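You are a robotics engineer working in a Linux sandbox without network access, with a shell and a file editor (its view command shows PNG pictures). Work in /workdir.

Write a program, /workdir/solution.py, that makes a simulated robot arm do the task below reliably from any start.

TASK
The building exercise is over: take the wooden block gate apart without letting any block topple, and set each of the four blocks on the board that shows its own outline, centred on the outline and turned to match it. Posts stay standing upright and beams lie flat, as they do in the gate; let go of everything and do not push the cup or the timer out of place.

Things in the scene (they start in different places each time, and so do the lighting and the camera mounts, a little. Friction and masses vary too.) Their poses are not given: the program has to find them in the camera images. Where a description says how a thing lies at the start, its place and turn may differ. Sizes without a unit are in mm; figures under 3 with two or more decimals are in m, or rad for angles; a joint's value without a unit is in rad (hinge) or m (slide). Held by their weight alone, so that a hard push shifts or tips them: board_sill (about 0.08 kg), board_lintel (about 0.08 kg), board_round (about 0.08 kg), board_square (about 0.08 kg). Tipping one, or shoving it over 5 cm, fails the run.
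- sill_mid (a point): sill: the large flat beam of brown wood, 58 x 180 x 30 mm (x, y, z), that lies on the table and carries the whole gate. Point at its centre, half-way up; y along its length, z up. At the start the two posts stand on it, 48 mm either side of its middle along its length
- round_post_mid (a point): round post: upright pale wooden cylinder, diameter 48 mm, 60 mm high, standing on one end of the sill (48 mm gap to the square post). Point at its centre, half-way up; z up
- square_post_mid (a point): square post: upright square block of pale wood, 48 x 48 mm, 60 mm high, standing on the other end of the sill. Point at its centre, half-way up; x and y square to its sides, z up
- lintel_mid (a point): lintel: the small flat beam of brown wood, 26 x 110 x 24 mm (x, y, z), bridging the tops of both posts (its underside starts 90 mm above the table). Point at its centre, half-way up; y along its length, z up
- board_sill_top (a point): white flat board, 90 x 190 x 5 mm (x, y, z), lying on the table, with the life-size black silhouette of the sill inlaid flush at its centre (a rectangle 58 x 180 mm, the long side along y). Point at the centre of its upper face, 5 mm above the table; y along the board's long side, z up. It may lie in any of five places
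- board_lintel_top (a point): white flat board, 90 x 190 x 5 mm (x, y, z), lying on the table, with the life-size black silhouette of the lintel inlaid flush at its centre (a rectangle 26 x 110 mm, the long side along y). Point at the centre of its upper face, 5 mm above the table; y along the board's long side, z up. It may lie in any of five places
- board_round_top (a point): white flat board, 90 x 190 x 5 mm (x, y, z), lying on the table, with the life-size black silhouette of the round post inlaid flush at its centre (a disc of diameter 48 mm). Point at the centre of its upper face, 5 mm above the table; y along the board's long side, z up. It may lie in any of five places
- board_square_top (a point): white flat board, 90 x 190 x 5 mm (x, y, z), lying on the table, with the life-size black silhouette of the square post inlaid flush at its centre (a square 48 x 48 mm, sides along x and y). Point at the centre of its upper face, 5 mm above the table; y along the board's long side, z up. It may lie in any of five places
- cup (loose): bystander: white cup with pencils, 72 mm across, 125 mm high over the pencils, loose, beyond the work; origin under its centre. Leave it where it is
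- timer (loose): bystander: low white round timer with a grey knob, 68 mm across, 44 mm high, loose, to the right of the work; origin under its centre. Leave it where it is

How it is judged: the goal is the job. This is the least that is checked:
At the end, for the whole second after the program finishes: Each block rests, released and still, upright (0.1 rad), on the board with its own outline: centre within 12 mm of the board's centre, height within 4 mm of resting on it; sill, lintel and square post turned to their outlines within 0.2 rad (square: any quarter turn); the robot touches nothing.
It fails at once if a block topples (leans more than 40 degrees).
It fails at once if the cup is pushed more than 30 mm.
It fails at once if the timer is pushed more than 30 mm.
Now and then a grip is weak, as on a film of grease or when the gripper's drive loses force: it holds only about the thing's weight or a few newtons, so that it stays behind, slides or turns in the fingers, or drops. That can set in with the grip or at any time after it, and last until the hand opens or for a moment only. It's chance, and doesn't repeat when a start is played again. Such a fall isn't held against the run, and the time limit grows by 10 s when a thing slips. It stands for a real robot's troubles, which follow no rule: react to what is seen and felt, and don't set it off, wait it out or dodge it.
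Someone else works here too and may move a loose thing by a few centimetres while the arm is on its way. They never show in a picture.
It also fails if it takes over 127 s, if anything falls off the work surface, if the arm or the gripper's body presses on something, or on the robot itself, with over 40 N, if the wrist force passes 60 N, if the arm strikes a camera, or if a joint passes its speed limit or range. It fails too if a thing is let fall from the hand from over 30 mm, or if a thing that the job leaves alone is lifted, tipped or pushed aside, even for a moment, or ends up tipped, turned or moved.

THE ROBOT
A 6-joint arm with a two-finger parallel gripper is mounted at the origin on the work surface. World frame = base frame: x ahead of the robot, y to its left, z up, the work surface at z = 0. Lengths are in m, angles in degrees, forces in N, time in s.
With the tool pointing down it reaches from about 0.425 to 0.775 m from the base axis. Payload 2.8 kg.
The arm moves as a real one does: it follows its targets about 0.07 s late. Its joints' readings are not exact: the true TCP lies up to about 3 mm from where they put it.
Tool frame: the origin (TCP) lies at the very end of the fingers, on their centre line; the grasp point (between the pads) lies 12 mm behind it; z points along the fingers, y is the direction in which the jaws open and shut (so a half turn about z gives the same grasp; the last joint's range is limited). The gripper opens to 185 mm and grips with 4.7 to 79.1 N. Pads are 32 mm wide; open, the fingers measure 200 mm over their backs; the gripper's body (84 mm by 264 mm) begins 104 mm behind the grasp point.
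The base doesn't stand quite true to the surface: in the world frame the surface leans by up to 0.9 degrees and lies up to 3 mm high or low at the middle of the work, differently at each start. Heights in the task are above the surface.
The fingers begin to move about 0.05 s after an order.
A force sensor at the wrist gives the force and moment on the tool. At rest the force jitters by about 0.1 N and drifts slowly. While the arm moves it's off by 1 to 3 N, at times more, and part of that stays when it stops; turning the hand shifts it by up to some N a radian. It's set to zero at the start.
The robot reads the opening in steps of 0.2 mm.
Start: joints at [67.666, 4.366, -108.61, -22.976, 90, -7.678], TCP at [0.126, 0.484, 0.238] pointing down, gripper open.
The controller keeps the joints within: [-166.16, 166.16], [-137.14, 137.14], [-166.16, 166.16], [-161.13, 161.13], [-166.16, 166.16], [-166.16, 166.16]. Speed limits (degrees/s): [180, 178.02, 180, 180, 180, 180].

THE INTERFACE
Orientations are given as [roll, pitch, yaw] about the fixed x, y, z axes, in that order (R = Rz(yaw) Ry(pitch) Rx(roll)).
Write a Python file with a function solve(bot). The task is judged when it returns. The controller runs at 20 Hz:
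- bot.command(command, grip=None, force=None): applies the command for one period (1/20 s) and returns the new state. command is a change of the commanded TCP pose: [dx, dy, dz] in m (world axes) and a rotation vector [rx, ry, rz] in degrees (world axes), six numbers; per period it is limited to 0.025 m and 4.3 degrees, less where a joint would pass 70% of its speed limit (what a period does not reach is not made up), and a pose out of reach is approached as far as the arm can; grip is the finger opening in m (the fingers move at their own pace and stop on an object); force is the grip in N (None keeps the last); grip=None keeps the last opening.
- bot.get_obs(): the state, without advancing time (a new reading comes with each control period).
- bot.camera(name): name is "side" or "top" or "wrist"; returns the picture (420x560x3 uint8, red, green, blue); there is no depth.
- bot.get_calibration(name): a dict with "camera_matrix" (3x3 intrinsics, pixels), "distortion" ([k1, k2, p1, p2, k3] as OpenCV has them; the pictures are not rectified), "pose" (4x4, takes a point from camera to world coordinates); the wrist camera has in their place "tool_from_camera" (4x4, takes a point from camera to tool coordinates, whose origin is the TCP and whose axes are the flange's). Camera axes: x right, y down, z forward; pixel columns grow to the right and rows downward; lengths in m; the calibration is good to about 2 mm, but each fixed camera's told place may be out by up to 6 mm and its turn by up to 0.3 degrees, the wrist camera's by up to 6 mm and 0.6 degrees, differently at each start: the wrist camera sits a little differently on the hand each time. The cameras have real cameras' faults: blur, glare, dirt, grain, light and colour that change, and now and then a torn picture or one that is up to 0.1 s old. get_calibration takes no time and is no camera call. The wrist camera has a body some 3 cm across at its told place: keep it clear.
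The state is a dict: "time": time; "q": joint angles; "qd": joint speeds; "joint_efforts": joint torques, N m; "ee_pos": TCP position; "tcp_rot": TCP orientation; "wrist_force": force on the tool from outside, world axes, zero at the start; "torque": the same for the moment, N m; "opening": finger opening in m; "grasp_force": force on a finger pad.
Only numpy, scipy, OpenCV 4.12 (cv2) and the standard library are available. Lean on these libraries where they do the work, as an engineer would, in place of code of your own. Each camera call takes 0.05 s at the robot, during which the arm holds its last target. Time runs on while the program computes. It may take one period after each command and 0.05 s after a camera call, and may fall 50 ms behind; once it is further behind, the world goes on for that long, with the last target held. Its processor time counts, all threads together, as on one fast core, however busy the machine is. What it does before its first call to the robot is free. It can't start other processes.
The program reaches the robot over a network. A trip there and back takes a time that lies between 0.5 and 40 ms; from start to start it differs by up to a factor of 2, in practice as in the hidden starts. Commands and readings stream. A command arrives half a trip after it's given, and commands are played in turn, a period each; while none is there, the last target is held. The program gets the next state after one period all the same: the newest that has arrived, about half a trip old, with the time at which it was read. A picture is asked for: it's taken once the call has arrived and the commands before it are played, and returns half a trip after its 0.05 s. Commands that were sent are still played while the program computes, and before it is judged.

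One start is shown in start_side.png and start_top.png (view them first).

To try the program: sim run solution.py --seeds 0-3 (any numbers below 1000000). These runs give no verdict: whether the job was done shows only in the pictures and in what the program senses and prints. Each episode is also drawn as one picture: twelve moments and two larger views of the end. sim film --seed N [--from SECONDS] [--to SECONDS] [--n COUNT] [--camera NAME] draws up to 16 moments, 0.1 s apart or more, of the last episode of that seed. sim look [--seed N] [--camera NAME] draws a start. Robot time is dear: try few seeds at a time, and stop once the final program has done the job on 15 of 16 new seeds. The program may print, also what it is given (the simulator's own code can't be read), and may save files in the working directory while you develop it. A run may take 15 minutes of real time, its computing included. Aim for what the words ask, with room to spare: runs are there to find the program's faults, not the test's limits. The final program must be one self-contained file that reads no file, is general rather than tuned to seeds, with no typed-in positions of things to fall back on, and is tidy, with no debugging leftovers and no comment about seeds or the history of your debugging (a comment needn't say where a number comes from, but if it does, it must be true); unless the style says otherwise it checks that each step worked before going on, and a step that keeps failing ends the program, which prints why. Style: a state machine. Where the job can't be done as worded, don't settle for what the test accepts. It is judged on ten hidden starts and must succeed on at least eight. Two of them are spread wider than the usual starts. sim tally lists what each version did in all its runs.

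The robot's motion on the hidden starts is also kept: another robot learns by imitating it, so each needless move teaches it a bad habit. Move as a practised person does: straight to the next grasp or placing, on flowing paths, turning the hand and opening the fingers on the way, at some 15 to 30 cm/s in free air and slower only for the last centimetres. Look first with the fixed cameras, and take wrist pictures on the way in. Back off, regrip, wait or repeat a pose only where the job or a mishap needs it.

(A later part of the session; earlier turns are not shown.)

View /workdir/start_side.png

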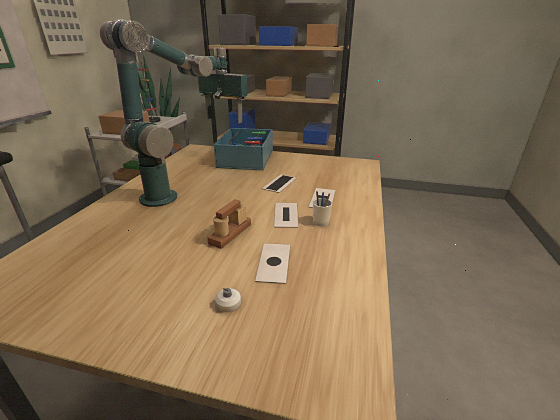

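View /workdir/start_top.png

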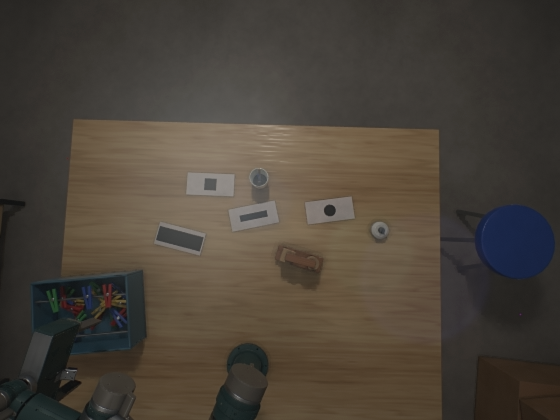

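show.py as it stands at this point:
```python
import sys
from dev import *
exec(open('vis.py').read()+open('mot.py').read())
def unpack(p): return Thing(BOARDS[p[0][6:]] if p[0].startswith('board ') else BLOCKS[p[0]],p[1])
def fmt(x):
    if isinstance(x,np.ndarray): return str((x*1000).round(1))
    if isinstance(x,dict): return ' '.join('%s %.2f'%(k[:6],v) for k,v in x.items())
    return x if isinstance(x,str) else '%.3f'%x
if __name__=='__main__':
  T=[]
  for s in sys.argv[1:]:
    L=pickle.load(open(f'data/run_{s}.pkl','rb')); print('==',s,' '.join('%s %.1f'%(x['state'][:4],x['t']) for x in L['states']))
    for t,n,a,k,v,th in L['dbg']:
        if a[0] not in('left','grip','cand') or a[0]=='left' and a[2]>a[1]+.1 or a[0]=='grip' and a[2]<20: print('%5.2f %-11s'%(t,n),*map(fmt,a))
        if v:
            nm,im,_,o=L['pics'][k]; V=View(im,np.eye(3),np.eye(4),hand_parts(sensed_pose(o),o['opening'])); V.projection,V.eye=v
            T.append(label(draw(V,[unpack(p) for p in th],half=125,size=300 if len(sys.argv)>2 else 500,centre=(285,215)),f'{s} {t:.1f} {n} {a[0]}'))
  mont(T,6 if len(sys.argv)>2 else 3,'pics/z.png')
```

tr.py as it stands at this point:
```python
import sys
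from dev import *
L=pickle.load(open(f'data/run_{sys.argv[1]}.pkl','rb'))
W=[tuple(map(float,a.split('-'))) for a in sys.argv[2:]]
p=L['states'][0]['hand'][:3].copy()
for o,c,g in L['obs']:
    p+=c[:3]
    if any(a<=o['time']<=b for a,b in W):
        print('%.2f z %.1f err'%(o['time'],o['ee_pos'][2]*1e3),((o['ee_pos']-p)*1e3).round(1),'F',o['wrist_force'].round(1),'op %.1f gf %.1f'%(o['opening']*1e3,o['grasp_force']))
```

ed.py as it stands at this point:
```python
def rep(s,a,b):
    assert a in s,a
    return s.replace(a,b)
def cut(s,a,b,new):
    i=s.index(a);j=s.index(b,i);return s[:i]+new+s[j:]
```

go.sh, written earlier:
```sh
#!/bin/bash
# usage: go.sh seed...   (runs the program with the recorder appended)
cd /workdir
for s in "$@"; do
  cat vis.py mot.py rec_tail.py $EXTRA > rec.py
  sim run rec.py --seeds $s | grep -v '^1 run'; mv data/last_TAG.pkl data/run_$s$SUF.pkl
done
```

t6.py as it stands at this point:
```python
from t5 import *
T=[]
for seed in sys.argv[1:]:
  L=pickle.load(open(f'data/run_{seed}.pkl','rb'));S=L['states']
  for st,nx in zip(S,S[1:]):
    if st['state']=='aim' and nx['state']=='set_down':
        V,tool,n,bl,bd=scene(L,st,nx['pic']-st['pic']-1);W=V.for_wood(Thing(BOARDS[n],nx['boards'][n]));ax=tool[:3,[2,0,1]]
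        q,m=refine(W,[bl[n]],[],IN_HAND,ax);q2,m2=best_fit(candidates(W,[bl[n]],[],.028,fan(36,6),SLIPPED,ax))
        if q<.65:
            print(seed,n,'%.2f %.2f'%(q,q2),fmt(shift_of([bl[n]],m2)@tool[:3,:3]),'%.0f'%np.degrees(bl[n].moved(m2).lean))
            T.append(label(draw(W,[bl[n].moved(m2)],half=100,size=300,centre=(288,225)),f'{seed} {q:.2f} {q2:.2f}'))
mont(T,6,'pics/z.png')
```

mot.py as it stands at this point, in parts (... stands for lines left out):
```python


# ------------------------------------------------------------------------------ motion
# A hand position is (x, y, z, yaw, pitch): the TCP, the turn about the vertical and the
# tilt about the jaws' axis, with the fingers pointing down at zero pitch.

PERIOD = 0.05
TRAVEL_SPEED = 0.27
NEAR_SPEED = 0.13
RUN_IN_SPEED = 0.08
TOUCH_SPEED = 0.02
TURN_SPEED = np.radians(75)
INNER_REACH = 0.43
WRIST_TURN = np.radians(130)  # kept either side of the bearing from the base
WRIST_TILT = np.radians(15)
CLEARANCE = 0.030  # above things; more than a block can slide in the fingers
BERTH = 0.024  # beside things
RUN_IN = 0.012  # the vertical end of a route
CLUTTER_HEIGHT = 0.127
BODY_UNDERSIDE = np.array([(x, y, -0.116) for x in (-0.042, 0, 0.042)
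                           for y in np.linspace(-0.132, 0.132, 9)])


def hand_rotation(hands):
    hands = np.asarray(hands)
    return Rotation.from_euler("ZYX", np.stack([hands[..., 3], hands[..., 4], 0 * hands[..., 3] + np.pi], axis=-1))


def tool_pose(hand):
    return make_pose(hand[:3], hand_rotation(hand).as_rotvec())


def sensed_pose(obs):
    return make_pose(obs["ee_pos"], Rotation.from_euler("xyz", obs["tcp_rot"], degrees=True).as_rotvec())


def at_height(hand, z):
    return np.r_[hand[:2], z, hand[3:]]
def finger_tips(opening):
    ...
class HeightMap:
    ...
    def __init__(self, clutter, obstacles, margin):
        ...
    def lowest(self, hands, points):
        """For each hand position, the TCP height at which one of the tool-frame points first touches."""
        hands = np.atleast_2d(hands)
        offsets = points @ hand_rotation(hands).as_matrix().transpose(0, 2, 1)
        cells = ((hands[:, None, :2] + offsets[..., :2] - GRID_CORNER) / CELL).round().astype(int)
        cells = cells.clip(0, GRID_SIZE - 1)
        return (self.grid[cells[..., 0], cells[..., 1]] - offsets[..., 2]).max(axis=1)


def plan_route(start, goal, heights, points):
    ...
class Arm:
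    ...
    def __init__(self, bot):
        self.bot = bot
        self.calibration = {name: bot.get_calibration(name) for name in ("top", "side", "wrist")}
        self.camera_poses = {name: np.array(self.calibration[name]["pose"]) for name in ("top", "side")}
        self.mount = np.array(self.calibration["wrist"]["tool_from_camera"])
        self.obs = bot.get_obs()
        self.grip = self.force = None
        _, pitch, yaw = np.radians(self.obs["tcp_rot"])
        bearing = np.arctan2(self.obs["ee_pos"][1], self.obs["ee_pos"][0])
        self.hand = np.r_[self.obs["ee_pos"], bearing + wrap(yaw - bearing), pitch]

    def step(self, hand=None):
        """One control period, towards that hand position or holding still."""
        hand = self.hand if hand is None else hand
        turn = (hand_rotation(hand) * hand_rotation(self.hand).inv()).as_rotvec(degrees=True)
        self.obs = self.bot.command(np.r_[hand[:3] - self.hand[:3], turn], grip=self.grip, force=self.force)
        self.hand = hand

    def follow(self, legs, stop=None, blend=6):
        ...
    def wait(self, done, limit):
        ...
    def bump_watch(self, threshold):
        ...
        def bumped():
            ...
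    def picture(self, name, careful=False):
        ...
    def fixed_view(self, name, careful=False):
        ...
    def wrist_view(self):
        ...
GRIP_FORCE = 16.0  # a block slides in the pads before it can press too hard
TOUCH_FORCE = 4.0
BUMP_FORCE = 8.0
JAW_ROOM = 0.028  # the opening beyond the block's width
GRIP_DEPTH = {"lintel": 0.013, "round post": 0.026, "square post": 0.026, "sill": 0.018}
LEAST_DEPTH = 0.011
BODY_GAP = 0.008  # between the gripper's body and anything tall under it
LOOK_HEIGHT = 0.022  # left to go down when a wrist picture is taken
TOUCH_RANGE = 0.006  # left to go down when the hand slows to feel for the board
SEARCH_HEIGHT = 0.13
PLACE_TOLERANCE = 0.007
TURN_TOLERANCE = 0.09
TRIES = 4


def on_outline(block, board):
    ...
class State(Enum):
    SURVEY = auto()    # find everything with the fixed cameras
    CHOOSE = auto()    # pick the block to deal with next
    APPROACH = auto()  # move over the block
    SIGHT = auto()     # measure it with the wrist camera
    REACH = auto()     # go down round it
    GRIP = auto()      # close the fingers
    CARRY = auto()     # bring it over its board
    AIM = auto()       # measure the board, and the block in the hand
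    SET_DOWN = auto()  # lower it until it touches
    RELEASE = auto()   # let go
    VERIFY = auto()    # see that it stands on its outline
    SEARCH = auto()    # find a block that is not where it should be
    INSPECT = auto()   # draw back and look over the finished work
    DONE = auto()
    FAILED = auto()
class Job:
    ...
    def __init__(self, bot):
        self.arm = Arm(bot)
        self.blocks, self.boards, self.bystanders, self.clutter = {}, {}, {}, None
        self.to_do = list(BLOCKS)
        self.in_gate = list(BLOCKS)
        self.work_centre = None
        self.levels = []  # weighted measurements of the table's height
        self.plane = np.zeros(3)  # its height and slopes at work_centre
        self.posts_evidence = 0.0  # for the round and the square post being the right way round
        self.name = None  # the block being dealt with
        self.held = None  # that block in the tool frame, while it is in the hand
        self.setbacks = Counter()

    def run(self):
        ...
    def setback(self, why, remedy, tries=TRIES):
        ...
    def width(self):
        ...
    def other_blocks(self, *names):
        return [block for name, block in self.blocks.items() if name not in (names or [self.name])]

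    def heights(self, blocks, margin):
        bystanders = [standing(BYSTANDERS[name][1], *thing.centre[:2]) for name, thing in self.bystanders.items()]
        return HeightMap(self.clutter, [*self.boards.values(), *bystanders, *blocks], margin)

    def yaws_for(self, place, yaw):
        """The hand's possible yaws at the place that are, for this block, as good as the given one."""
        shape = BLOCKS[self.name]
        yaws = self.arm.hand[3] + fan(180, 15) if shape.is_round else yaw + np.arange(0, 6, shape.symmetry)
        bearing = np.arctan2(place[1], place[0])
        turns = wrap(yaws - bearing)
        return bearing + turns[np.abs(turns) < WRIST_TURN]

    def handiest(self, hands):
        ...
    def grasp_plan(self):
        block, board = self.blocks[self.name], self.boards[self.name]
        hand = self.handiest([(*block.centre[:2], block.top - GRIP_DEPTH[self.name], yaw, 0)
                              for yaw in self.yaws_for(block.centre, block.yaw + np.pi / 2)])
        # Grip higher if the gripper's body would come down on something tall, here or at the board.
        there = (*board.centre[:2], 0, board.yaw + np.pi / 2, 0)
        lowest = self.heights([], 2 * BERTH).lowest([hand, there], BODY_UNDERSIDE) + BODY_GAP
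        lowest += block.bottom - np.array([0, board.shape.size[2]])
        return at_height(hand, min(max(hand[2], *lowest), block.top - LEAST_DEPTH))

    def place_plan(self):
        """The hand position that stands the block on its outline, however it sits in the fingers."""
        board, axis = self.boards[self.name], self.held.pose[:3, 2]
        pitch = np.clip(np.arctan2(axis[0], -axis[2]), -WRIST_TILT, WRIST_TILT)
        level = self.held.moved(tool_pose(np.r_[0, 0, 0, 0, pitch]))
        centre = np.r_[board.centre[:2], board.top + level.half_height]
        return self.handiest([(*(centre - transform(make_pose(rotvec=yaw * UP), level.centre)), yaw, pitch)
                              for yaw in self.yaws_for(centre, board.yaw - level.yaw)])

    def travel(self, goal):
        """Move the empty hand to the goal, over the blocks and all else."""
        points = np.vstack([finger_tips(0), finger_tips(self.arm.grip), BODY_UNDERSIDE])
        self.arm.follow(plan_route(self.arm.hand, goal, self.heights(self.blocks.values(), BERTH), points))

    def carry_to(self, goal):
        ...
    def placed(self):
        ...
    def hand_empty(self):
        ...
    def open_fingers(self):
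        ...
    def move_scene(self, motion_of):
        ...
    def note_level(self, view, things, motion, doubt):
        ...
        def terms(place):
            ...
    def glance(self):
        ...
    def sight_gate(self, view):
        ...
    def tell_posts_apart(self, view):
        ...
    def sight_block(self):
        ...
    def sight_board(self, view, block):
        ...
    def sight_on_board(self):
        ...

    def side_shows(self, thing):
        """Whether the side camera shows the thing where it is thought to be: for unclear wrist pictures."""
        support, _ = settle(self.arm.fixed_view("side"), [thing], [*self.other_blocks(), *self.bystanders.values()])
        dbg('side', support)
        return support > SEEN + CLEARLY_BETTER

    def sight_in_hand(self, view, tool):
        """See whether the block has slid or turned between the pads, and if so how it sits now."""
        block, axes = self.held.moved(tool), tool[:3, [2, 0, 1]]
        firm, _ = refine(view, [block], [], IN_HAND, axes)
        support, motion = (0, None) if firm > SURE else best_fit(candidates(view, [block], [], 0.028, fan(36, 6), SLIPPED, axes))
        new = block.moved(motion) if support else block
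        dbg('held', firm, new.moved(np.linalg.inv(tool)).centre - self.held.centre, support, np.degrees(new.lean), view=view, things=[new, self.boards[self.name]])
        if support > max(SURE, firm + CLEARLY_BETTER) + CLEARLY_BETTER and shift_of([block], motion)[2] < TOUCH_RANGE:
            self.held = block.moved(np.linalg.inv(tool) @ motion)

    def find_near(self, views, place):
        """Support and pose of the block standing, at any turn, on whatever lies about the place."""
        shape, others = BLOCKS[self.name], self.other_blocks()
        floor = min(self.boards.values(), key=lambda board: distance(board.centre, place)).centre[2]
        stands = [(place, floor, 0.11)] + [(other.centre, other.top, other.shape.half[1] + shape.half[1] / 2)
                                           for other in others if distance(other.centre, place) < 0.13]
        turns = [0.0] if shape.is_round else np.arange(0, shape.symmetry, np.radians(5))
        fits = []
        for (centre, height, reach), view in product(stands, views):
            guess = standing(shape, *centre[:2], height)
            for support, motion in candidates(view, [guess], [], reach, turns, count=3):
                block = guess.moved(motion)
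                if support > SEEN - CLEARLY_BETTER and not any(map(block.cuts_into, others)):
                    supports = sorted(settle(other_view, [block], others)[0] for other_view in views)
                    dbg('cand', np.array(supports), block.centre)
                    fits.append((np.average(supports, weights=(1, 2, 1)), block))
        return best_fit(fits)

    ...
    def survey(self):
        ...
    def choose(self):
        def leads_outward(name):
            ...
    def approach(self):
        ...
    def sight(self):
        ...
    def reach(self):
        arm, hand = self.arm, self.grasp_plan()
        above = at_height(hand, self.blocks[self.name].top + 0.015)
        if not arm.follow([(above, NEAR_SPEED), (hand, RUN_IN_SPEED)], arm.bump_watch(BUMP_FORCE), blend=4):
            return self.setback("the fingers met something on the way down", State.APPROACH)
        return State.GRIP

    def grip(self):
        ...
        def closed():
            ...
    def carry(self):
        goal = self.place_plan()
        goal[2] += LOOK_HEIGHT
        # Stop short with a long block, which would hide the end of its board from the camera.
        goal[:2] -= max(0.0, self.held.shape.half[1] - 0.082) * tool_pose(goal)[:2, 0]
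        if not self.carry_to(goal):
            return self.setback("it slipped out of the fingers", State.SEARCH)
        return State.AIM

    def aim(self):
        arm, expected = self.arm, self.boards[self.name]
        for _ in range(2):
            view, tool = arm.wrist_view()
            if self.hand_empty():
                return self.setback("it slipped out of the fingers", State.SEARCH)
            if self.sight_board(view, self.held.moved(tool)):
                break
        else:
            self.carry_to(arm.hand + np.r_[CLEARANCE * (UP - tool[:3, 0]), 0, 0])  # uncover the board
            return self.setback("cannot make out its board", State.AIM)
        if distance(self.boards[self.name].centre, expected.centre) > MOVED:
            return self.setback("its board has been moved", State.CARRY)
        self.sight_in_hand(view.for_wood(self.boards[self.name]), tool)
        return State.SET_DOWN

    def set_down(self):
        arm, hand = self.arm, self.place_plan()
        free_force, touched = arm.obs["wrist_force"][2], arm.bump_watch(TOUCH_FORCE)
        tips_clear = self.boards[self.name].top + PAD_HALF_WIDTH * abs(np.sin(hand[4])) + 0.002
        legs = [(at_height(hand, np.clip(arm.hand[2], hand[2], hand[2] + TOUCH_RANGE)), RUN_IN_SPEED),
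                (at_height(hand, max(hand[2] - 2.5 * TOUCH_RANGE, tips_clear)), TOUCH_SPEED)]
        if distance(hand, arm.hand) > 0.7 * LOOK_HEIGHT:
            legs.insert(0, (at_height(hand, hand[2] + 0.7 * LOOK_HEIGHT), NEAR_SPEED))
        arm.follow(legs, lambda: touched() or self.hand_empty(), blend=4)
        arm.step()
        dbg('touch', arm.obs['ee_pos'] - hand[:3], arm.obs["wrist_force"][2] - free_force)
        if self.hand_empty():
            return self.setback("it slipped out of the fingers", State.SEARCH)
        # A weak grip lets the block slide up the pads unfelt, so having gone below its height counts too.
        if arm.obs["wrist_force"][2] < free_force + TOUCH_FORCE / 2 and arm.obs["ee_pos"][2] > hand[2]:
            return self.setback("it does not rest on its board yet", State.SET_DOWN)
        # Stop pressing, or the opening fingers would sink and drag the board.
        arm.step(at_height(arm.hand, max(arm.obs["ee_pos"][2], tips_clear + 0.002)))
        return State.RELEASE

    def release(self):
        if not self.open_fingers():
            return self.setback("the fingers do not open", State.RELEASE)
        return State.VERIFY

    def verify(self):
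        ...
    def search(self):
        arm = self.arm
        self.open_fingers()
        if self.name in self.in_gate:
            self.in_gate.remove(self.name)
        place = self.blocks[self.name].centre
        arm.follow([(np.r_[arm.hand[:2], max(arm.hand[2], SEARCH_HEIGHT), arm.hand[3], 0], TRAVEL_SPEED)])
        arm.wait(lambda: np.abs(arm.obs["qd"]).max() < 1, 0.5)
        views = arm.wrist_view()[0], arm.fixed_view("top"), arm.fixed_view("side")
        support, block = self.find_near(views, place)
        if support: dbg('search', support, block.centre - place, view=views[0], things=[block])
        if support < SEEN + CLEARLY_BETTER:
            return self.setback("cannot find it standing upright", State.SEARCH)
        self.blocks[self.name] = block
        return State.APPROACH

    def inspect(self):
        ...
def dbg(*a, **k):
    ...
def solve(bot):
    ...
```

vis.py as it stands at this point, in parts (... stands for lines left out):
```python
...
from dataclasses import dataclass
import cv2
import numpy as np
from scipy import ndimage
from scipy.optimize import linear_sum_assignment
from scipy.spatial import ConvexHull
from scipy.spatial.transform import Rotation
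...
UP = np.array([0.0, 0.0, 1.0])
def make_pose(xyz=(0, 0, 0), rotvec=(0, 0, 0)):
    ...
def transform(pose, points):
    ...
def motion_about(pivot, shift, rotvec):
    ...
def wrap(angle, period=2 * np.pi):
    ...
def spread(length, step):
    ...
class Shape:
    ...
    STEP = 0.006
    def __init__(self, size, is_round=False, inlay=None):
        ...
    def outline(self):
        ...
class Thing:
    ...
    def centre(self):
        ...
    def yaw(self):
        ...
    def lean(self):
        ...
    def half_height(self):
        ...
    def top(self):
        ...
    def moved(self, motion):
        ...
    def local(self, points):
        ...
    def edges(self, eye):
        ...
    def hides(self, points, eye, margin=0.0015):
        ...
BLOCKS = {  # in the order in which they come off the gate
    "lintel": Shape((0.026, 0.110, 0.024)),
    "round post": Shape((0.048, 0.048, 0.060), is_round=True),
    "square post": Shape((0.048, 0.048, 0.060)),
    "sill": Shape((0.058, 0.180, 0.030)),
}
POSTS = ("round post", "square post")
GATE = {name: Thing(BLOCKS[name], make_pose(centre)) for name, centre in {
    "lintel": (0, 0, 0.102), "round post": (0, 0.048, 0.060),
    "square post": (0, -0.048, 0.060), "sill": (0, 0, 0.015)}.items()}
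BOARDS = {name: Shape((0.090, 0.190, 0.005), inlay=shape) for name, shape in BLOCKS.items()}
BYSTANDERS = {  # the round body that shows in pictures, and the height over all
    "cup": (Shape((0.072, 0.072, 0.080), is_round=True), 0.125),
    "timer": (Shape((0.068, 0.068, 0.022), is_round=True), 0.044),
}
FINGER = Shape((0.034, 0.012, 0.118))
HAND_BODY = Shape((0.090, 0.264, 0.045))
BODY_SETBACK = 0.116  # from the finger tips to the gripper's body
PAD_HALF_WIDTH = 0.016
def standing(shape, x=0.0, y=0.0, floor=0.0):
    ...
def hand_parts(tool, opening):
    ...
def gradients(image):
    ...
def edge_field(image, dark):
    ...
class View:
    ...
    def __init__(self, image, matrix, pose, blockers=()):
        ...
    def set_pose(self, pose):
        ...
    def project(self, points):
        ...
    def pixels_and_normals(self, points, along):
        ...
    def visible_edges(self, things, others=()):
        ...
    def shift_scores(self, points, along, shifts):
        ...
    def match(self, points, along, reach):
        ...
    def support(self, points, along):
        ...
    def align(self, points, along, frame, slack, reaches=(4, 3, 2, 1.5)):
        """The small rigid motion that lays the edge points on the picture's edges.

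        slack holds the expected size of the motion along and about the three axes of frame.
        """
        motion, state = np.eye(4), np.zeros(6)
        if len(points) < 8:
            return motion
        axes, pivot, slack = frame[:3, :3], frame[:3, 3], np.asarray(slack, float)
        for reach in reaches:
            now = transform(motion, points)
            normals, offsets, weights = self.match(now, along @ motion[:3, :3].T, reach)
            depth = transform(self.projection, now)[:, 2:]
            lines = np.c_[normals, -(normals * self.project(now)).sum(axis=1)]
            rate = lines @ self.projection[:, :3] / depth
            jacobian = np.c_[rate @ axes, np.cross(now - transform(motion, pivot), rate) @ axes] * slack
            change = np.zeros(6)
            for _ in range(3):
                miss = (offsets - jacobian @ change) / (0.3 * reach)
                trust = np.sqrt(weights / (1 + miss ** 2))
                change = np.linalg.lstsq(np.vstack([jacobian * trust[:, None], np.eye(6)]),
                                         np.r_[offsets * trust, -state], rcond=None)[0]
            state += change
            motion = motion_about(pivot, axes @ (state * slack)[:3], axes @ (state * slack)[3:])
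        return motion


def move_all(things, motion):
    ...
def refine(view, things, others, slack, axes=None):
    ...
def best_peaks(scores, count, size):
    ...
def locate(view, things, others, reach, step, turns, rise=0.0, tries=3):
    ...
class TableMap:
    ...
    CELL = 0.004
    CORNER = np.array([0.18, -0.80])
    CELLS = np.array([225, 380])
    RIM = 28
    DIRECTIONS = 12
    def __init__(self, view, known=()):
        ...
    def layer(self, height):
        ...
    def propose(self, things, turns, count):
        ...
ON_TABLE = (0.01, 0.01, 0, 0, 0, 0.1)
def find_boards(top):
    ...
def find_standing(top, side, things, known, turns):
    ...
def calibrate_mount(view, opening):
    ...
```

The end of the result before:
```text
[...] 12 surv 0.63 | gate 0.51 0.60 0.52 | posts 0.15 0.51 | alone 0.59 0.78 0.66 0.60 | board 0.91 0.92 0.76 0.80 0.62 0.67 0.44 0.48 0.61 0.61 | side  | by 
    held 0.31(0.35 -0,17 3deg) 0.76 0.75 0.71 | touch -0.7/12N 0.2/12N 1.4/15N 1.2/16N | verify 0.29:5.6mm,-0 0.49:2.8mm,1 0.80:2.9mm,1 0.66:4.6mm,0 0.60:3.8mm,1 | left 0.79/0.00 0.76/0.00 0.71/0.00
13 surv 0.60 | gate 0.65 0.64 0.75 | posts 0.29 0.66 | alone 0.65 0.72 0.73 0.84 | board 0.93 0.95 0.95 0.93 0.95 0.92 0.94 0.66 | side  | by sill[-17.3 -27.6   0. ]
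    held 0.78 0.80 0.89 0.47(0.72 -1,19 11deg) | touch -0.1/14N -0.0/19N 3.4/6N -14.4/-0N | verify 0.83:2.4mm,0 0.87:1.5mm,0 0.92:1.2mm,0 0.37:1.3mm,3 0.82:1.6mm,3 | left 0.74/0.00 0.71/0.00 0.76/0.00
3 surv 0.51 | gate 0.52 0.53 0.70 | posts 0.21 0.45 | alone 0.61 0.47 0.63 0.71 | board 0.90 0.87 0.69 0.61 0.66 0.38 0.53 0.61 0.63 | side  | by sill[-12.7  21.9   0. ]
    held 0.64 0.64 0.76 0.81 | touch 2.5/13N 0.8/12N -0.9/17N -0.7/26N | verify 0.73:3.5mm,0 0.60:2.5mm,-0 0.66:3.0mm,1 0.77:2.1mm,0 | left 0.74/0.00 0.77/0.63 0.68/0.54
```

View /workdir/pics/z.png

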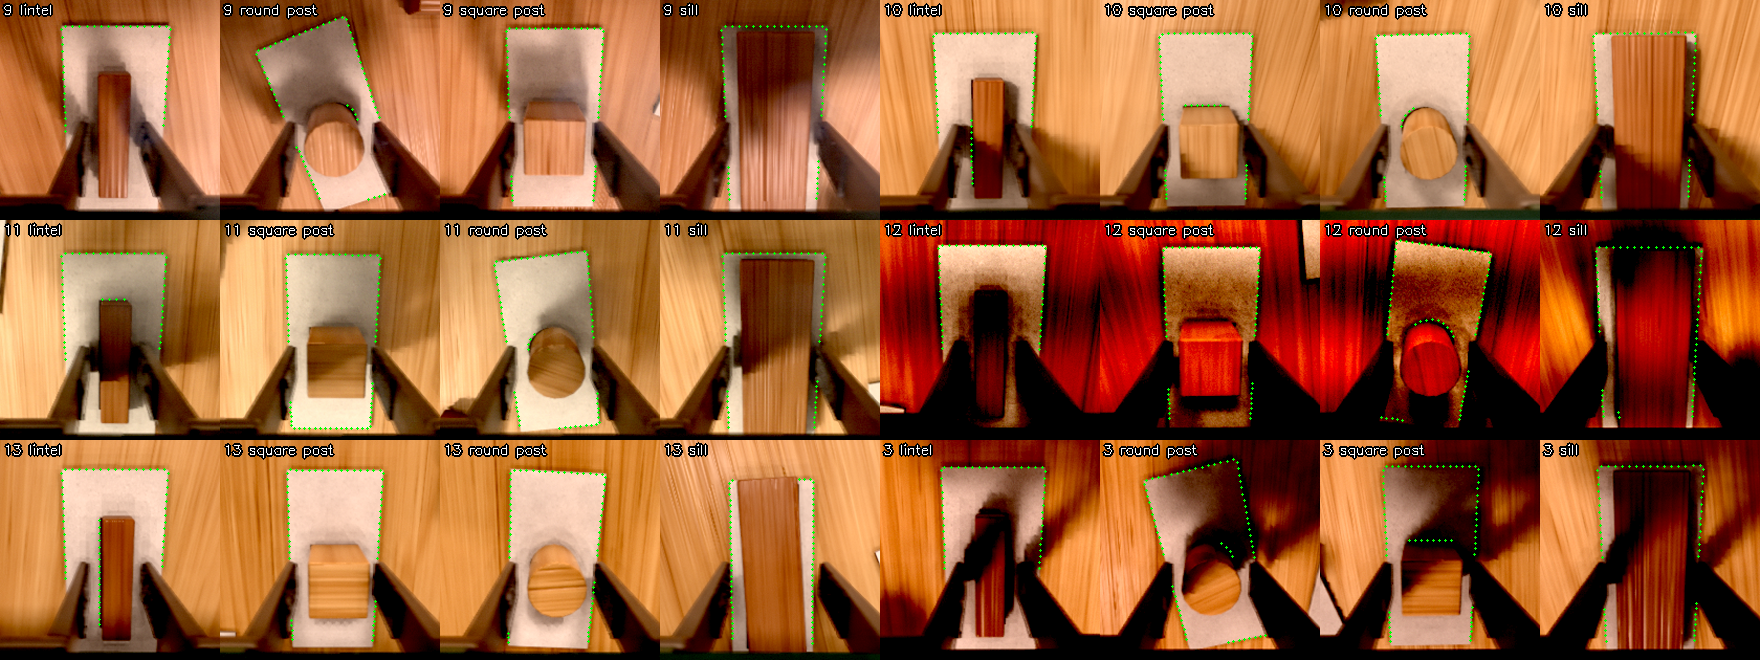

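```bash
cd /workdir; cp data/run_13.pkl data/run_13a.pkl; sed -i "s/^            T.append(label(draw(W,\[bl\[n\].moved(m2)\],half=100,size=300/            for m2 in (m,m2): T.append(label(draw(W,[bl[n].moved(m2)],half=120,size=480/; s/mont(T,6/mont(T,2/" t6.py; python3 t6.py 13a; python3 show.py 13a | tail -12; python3 t6.py 13a
```

View /workdir/pics/z.png

```text
13a sill 0.47 0.72 [-0.7 -0.1 19.1] 11
22.15 round post  touch [0.3 0.4 3.4] 5.583
22.48 round post  board 0.915 [-0.7 -0.6  3.9]
22.48 round post  level [ 1.9 -0.4]
22.48 round post  verify 0.917 [1.  0.7] 0.000
24.11 sill        alone 0.843 [ 0.4 -0.4  0. ]
24.98 sill        grip 57.970 16.277
28.31 sill        board 0.937 [ 1.7 -0.2  0. ]
28.31 sill        held 0.467 [-0.7 -0.1 19.1] 0.717 10.631
29.66 sill        touch [ -0.1   0.6 -14.4] -0.270
29.99 sill        board 0.658 [-0.7  0.1  0. ]
29.99 sill        verify 0.370 [-0.4  1.3] 2.948
29.99 sill        verify 0.821 [-0.4  1.5] 2.946
13a sill 0.47 0.72 [-0.7 -0.1 19.1] 11
```

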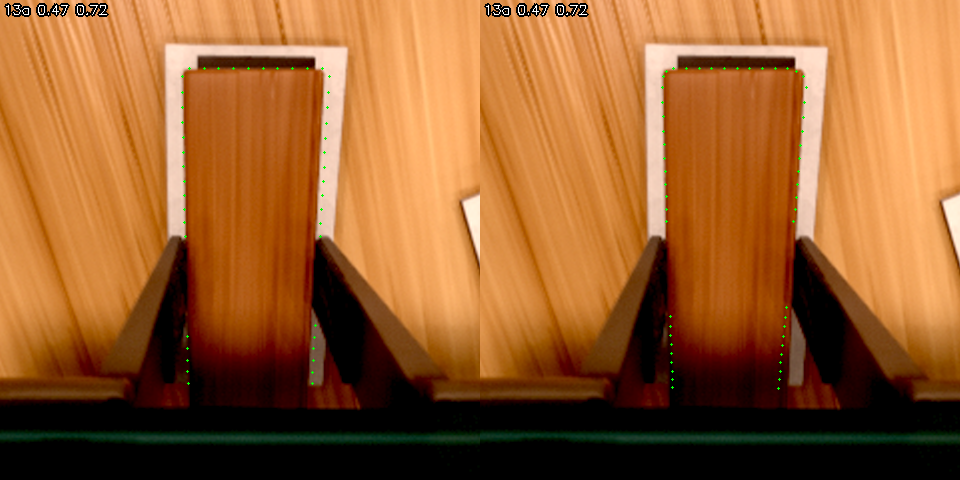

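```bash
cd /workdir; python3 tr.py 13a 24.7-25.2 28.3-30.0 | cut -c1-90; sim film --seed 13 --from 25 --to 30 --n 12 --camera side
```

```text
24.71 z 15.6 err [-0.1  0.6  2.1] F [ 0.1 -0.4 -0.9] op 86.0 gf 0.0
24.76 z 13.4 err [-0.4  0.8 -0.2] F [-0.1 -0.4 -1. ] op 86.0 gf 0.0
24.93 z 13.0 err [-0.3  0.7 -0.5] F [-0.1 -0.2 -0.3] op 65.6 gf 0.0
24.98 z 13.0 err [-0.3  0.7 -0.5] F [0.6 0.1 0. ] op 58.0 gf 16.3
25.03 z 13.0 err [-0.3  0.7 -0.9] F [ 0.3 -0.2 -0.3] op 58.0 gf 16.0
25.08 z 13.0 err [-0.3  0.7 -2.4] F [ 0.3 -0.3 -0.2] op 58.0 gf 16.0
25.13 z 13.1 err [-0.3  0.7 -5.4] F [-0.1  0.2 -3.9] op 58.0 gf 16.0
25.18 z 14.4 err [-0.3  0.7 -9.1] F [ 0.7 -0.7 -2.6] op 58.0 gf 16.0
28.36 z 43.3 err [-0.4  1.1  0.8] F [ 0.2 -0.4 -2.2] op 58.0 gf 16.0
28.41 z 43.7 err [-0.2  1.  -0.7] F [-0.2 -0.5 -2.9] op 58.0 gf 16.0
28.46 z 44.7 err [ 0.4  1.7 -2.9] F [ 0.7  1.  -2. ] op 58.0 gf 16.0
28.51 z 46.2 err [ 0.5  2.  -5.2] F [ 1.   1.3 -2.8] op 58.0 gf 16.0
28.56 z 48.6 err [ 0.1  1.7 -6.6] F [ 0.2  1.1 -2.4] op 58.0 gf 16.0
28.61 z 51.9 err [-0.3  1.1 -7.1] F [ 0.3 -0.4 -2.9] op 58.0 gf 16.0
28.66 z 55.6 err [-0.4  0.7 -7.1] F [ 0.8 -0.2 -2.5] op 58.0 gf 16.0
28.71 z 59.6 err [-0.2  0.6 -6.6] F [ 0.5 -0.7 -2.4] op 58.0 gf 16.0
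28.76 z 63.4 err [-0.   0.7 -5.1] F [-0.  -0.7 -2.7] op 58.0 gf 16.0
28.81 z 66.6 err [ 0.3  0.7 -2.4] F [ 0.3 -0.3 -2. ] op 58.0 gf 16.0
28.86 z 68.5 err [0.5 0.6 0. ] F [-0.1 -1.  -1.3] op 58.0 gf 16.0
28.91 z 69.0 err [0.5 0.5 1.5] F [ 0.1 -1.2 -2.6] op 58.0 gf 16.0
28.96 z 69.4 err [0.8 0.6 3. ] F [-0.1 -0.5 -2.6] op 58.0 gf 16.0
29.01 z 69.9 err [1.3 1.1 4.4] F [ 0.4 -0.1 -1.9] op 58.0 gf 16.0
29.06 z 69.5 err [1.6 1.3 5. ] F [ 0.3 -0.3 -1.9] op 58.0 gf 16.0
29.11 z 68.4 err [1.5 1.2 4.8] F [ 0.2 -0.7 -2. ] op 58.0 gf 16.0
29.16 z 66.9 err [1.1 1.1 4.3] F [ 0.1 -0.1 -2.4] op 58.0 gf 16.0
29.21 z 65.3 err [0.8 1.  3.7] F [-0.1 -0.2 -2.5] op 58.0 gf 16.0
29.26 z 63.9 err [0.5 0.9 3.2] F [ 0.2 -0.3 -2.7] op 58.0 gf 16.0
29.31 z 62.7 err [0.4 0.8 3. ] F [ 0.3 -0.5 -2.8] op 58.0 gf 16.0
29.36 z 61.5 err [0.3 0.8 2.8] F [ 0.2 -0.3 -2.8] op 58.0 gf 16.0
29.41 z 60.5 err [0.2 0.8 2.7] F [ 0.4 -0.1 -2.3] op 58.0 gf 16.0
29.46 z 59.4 err [0.2 0.7 2.6] F [ 0.3  0.1 -2.4] op 58.0 gf 16.0
29.51 z 58.4 err [0.1 0.7 2.4] F [ 0.2 -0.4 -2.2] op 58.0 gf 16.0
29.56 z 57.4 err [0.1 0.7 1.9] F [ 0.3 -0.6 -2.5] op 58.0 gf 16.0
29.61 z 56.5 err [0.  0.7 1.2] F [ 0.3 -0.4 -2.5] op 58.0 gf 16.0
29.66 z 55.9 err [-0.1  0.6  0.6] F [ 0.3 -0.3 -2.9] op 58.0 gf 16.0
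29.71 z 55.8 err [-0.1  0.6 -0.2] F [ 0.2 -0.4 -2.5] op 58.0 gf 16.0
29.76 z 55.8 err [-0.1  0.6 -0.2] F [ 0.1  0.  -2.5] op 58.0 gf 16.0
29.81 z 55.8 err [-0.   0.5 -0.1] F [ 0.6 -0.2  0.6] op 59.3 gf 0.0
29.86 z 55.8 err [ 0.1  0.4 -0.1] F [ 0.4 -0.2  0.1] op 65.4 gf 0.0
29.91 z 55.8 err [ 0.1  0.3 -0.1] F [ 0.4 -0.4 -0.3] op 73.9 gf 0.0
picture: /workdir/pics/part_1_13.png
```

```bash
cd /workdir; python3 - <<'E'
from ed import *
s=open('mot.py').read()
s=cut(s,"# A hand position is","\nPERIOD","# A hand position is (x, y, z, yaw): the TCP and the turn about the vertical, fingers down.\n")
s=cut(s,"def hand_rotation(","def sensed_pose(",'''def hand_rotation(yaw):
    return Rotation.from_euler("z", yaw) * Rotation.from_euler("x", np.pi)


''')
s=rep(s,"WRIST_TILT = np.radians(15)\n","")
s=rep(s,"hand_rotation(hands)","hand_rotation(hands[:, 3:])")
s=rep(s,'_, pitch, yaw = np.radians(self.obs["tcp_rot"])','yaw = np.radians(self.obs["tcp_rot"][2])').replace("wrap(yaw - bearing), pitch]","wrap(yaw - bearing)]")
s=cut(s,"        turn = (hand_rotation(hand)","        self.hand = hand\n","""        *shift, turn = hand - self.hand
        self.obs = self.bot.command([*shift, 0.0, 0.0, np.degrees(turn)], grip=self.grip, force=self.force)
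""")
s=rep(s,"GRIP_DEPTH[self.name], yaw, 0)","GRIP_DEPTH[self.name], yaw)").replace("board.yaw + np.pi / 2, 0)","board.yaw + np.pi / 2)")
s=cut(s,"    def place_plan(","    def travel(",'''    def place_plan(self):
        """The hand position that stands the held block on its outline."""
        board = self.boards[self.name]
        centre = np.r_[board.centre[:2], board.top + self.held.shape.half[2]]
        return self.handiest([(*(centre - hand_rotation(yaw).apply(self.held.centre)), yaw)
                              for yaw in self.yaws_for(board)])

''')
s=cut(s,"    def yaws_for(","        turns = wrap(yaws",'''    def yaws_for(self, thing):
        """The hand's possible yaws over the thing that put the jaws across this block's width."""
        shape = BLOCKS[self.name]
        if shape.is_round:
            yaws = self.arm.hand[3] + fan(180, 15)
        else:
            yaws = thing.yaw + np.pi / 2 + np.arange(0, 2 * np.pi, shape.symmetry)
        bearing = np.arctan2(thing.centre[1], thing.centre[0])
''').replace("self.yaws_for(block.centre, block.yaw + np.pi / 2)","self.yaws_for(block)")
s=cut(s,"    def sight_in_hand(","    def find_near(","")
s=rep(s,"        self.sight_in_hand(view.for_wood(self.boards[self.name]), tool)\n","""        support, _ = refine(view.for_wood(self.boards[self.name]), [self.held.moved(tool)], [], IN_HAND)
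        dbg('held', support, 0, 0)
        self.seated = support > SEEN
""")
s=rep(s,"        self.setbacks = Counter()","        self.seated = False  # whether it was seen to sit in the fingers as it was gripped\n        self.setbacks = Counter()")
s=rep(s,"goal[:2] -= max(0.0, self.held.shape.half[1] - 0.082) * tool_pose(goal)[:2, 0]","goal[:3] -= hand_rotation(goal[3]).apply((max(0.0, self.held.shape.half[1] - 0.082), 0, 0))")
s=rep(s,"(UP - tool[:3, 0]), 0, 0]","(UP - tool[:3, 0]), 0]")
s=rep(s,"np.r_[arm.hand[:2], max(arm.hand[2], SEARCH_HEIGHT), arm.hand[3], 0]","at_height(arm.hand, max(arm.hand[2], SEARCH_HEIGHT))")
s=cut(s,"    def set_down(","    def release(",'''    def set_down(self):
        arm, hand = self.arm, self.place_plan()
        lowest = max(hand[2] - 2 * TOUCH_RANGE, self.boards[self.name].top + TIP_GAP)
        slow_from = min(arm.hand[2], hand[2] + (TOUCH_RANGE if self.seated else SKIM_HEIGHT))
        legs = [(at_height(hand, slow_from), RUN_IN_SPEED), (at_height(hand, lowest - TIP_GAP), TOUCH_SPEED)]
        if distance(hand, arm.hand) > SKIM_HEIGHT:
            legs.insert(0, (at_height(hand, hand[2] + SKIM_HEIGHT), NEAR_SPEED))
        free_force, touched = arm.obs["wrist_force"][2], arm.bump_watch(TOUCH_FORCE)
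        # A weak grip lets the block slide up the pads unfelt, so going all the way down counts too.
        all_the_way = arm.follow(legs, lambda: touched() or self.hand_empty(), blend=4)
        arm.step()
        dbg('touch', arm.obs['ee_pos'] - hand[:3], arm.obs["wrist_force"][2] - free_force)
        if self.hand_empty():
            return self.setback("it slipped out of the fingers", State.SEARCH)
        if not all_the_way and arm.obs["wrist_force"][2] < free_force + TOUCH_FORCE / 2:
            return self.setback("it does not rest on its board yet", State.SET_DOWN)
        # Stop pressing, or the opening fingers would sink and drag the board.
        arm.step(at_height(arm.hand, max(arm.obs["ee_pos"][2], lowest)))
        return State.RELEASE

''')
s=rep(s,"self.blocks[self.name].top + 0.015)","self.blocks[self.name].top + SKIM_HEIGHT)")
s=rep(s,"TOUCH_RANGE =","SKIM_HEIGHT = 0.015  # left to go down when sideways corrections are to be over\nTOUCH_RANGE =")
s=rep(s,"LOOK_HEIGHT =","TIP_GAP = 0.003  # the least between the finger tips and a board when they open\nLOOK_HEIGHT =")
open('mot.py','w').write(s)
s=open('vis.py').read()
s=cut(s,"IN_HAND =","\n\n\n","IN_HAND = (0.001, 0.001, 0.0015, 0, 0, 0)")
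# all fits now work in world axes
s=s.replace(", axes=np.eye(3)","").replace("slack, axes)","slack)")
s=rep(s,"np.c_[rate @ axes, np.cross(now - transform(motion, pivot), rate) @ axes]","np.c_[rate, np.cross(now - transform(motion, pivot), rate)]")
s=rep(s,"axes @ (state * slack)[:3], axes @ (state * slack)[3:]","*np.split(state * slack, 2)")
s=s.replace("(line[:, None, None] * axes[:, 0] + line[:, None] * axes[:, 1])","level_shifts(0.005, 0.00125)").replace("line[:, None, None] * axes[:, 0] + line[:, None] * axes[:, 1]","level_shifts(reach, CELL)")
s=rep(s,"pivot, line = middle(things), np.linspace(-0.005, 0.005, 9)","pivot = middle(things)")
s=rep(s,"pivot, line = middle(things), np.arange(-reach, reach + CELL / 2, CELL)","pivot = middle(things)")
s=rep(s,"((view.eye - pivot) @ axes[:, 2])","(view.eye - pivot)[2]").replace("axes[:, 2]","UP")
s=rep(s,"def scan(",'''def level_shifts(reach, step):
    """A square grid of horizontal shifts."""
    line = np.arange(-reach, reach + step / 2, step)
    return line[:, None, None] * (1, 0, 0) + line[:, None] * (0, 1, 0)


def scan(''')
s=rep(s,'''within reach of its place.

    The group is shifted along the first two of the axes and turned about the third.
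    """''','''within that reach and those turns."""''')
open('vis.py','w').write(s)
E
cat > x_drop.py <<'E'

# fault injection: A = block stays behind at lift-off, B = block is let go low and moving, beside its board
import os
MODE=open('/workdir/mode.txt').read().split()
DONE=set();_cmd=Rec.command;Z={}
def command(s,c,grip=None,force=None):
    n=J.name
    if J.held is not None and n not in DONE:
        m=MODE[list(BLOCKS).index(n)];z0=Z.setdefault(n,J.arm.hand[2])
        if m=='A':
            if J.arm.obs['ee_pos'][2]<z0+GRIP_DEPTH[n]: grip=J.width+.001
            else: DONE.add(n)
        if m=='B' and Z.get('go') is not None and distance(J.arm.hand,Z['go'])<.13:
            Z['k']=Z.get('k',0)+1;grip=J.width+.004
            if Z['k']>2: DONE.add(n);Z['k']=0;Z['go']=None
    return _cmd(s,c,grip,force)
Rec.command=command
_carry=Job.carry_to
def carry_to(self,goal):
    if MODE[list(BLOCKS).index(self.name)]=='B' and self.name not in DONE:
        hm=self.heights(self.other_blocks(),.02);pts=self.held.points
        for d in ((-.13,0,0,0),(.13,0,0,0),(0,.14,0,0),(0,-.14,0,0)):
            if .4<np.hypot(*(goal+d)[:2])<.76 and hm.lowest(goal+d,pts)<goal[2]-.005: break
        far=goal+d;_carry(self,far);end=goal-np.array(d)*.6;Z['go']=end
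        return self.arm.follow([(end,.25)],self.hand_empty) and not self.arm.wait(self.hand_empty,.4)
    return _carry(self,goal)
Job.carry_to=carry_to
E
echo "A A A A" > mode.txt; EXTRA=x_drop.py SUF=A ./go.sh 13;  echo "B B B B" > mode.txt; EXTRA=x_drop.py SUF=B ./go.sh 7; python3 show.py 13A 7B | grep -E "==|search|alone|verify|side"
```

```text
seed 13: ran (47.6 s, 3.6 s of it while the program computed)
  peaks : {'wrist_N': 21.09, 'joint_speed': 0.38}; upsets: ['board_sill was moved 32 mm at 12.3 s']
    At 6.7 s, lintel: it slipped out of the fingers.
    At 18.9 s, square post: it slipped out of the fingers.
    At 28.7 s, round post: it slipped out of the fingers.
    At 38.0 s, sill: it slipped out of the fingers.
    Done: all four blocks stand on their outlines.
seed 7: ran (53.17 s, 2.79 s of it while the program computed)
  peaks : {'wrist_N': 20.02, 'joint_speed': 0.39}
    At 8.6 s, lintel: it slipped out of the fingers.
    At 22.8 s, square post: not seen on its outline.
    At 35.0 s, round post: not seen on its outline.
    At 45.0 s, sill: it slipped out of the fingers.
    Done: all four blocks stand on their outlines.
== 13A surv 0.0 choo 0.0 appr 0.0 sigh 5.2 reac 5.3 grip 5.9 carr 6.2 sear 6.7 appr 7.4 sigh 9.1 reac 9.2 grip 9.8 carr 10.1 aim 13.0 set_ 13.1 rele 14.1 veri 14.3 choo 14.3 appr 14.3 sigh 17.1 reac 17.2 grip 18.0 carr 18.3 sear 18.9 appr 19.9 sigh 20.9 reac 21.0 grip 21.7 carr 22.0 aim 23.5 set_ 23.6 rele 24.6 veri 24.8 choo 24.9 appr 24.9 sigh 26.9 reac 27.0 grip 27.8 carr 28.1 sear 28.7 appr 29.7 sigh 30.8 reac 30.9 grip 31.7 carr 32.0 aim 33.5 set_ 33.5 rele 34.5 veri 34.7 choo 34.8 appr 34.8 sigh 36.4 reac 36.5 grip 37.1 carr 37.4 sear 38.0 appr 39.0 sigh 40.3 reac 40.4 grip 41.0 carr 41.3 aim 44.5 set_ 44.6 rele 45.1 veri 45.3 choo 45.4 insp 45.4
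 5.28 lintel      alone 0.505 [0.7 3.1 0. ]
 7.38 lintel      search 0.606 [  3.1 -15.8 -34.3]
 9.18 lintel      alone 0.700 [-3.3  5.6 -2.8]
14.33 lintel      verify 0.775 [2.4 1.2] 0.399
17.22 square post alone 0.703 [ 2.6 -0.1  0. ]
19.90 square post search 0.609 [ -2.3 -38.2 -34.4]
20.99 square post alone 0.737 [ 0.5 -0.4 -2.7]
24.85 square post verify 0.861 [1.4 0.5] 0.030
26.98 round post  alone 0.732 [-0.6 -0.1  0. ]
29.67 round post  search 0.636 [ 27.1 -29.5 -34.8]
30.90 round post  alone 0.789 [-2.1  5.5 -4.4]
34.83 round post  verify 0.874 [1.1 1.3] -0.000
36.51 sill        alone 0.825 [ 0.5 -0.3  0. ]
38.98 sill        search 0.617 [ -1.2 -18.2 -43.4]
40.38 sill        alone 0.840 [ 0.6 -3.4 -1.9]
45.37 sill        verify 0.879 [2.2 1.5] -0.039
== 7B surv 0.0 choo 0.0 appr 0.0 sigh 4.3 reac 4.4 grip 5.1 carr 5.4 sear 8.6 appr 9.8 sigh 11.1 reac 11.2 grip 11.8 carr 12.0 aim 12.8 set_ 12.9 rele 13.9 veri 14.1 choo 14.2 appr 14.2 sigh 16.9 reac 16.9 grip 17.7 carr 18.1 aim 22.0 set_ 22.0 rele 22.4 veri 22.6 appr 22.8 sigh 23.6 reac 23.7 grip 24.4 carr 24.7 aim 25.5 set_ 25.6 rele 26.9 veri 27.1 choo 27.2 appr 27.2 sigh 29.6 reac 29.7 grip 30.5 carr 30.7 aim 34.0 set_ 34.1 rele 34.6 veri 34.8 appr 35.0 sigh 35.7 reac 35.8 grip 36.5 carr 36.8 aim 37.6 set_ 37.7 rele 38.8 veri 39.0 choo 39.0 appr 39.0 sigh 41.0 reac 41.0 grip 41.7 carr 42.0 sear 45.0 appr 46.2 sigh 47.7 reac 47.8 grip 48.4 carr 48.7 aim 49.5 set_ 49.5 rele 50.6 veri 50.8 choo 50.9 insp 50.9
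 4.41 lintel      alone 0.614 [-2.8 -1.6  0. ]
 9.78 lintel      search 0.635 [-50.4   2.7 -26.3]
11.20 lintel      alone 0.621 [ 2.6 -2.9  5.2]
14.15 lintel      verify 0.584 [3.  3.5] 0.718
16.93 square post alone 0.614 [ 0.1 -0.2  0. ]
22.67 square post verify 0.406 [34.3 -9.8] 4.673
22.67 square post verify 0.707 [36.2 -6. ] -6.313
22.83 square post verify 0.852 [36.  -6.4] -6.191
23.66 square post alone 0.757 [-0.  -0.5 -4.1]
27.18 square post verify 0.789 [2.3 1.4] -0.019
29.71 round post  alone 0.748 [-0.2 -0.1  0. ]
34.88 round post  verify 0.753 [34.7 -0.1] 0.000
34.95 round post  verify 0.780 [34.5 -0.2] 0.000
35.78 round post  alone 0.693 [ 0.   0.1 -3.5]
39.05 round post  verify 0.877 [ 2.2 -0.3] 0.000
41.03 sill        alone 0.476 [ 0.8 -0.1  0. ]
46.20 sill        search 0.590 [-38.2   1.4 -25.7]
47.78 sill        alone 0.800 [ 1.5 -1.  -1.3]
50.88 sill        verify 0.652 [ 1.8 -0.7] -0.052
```

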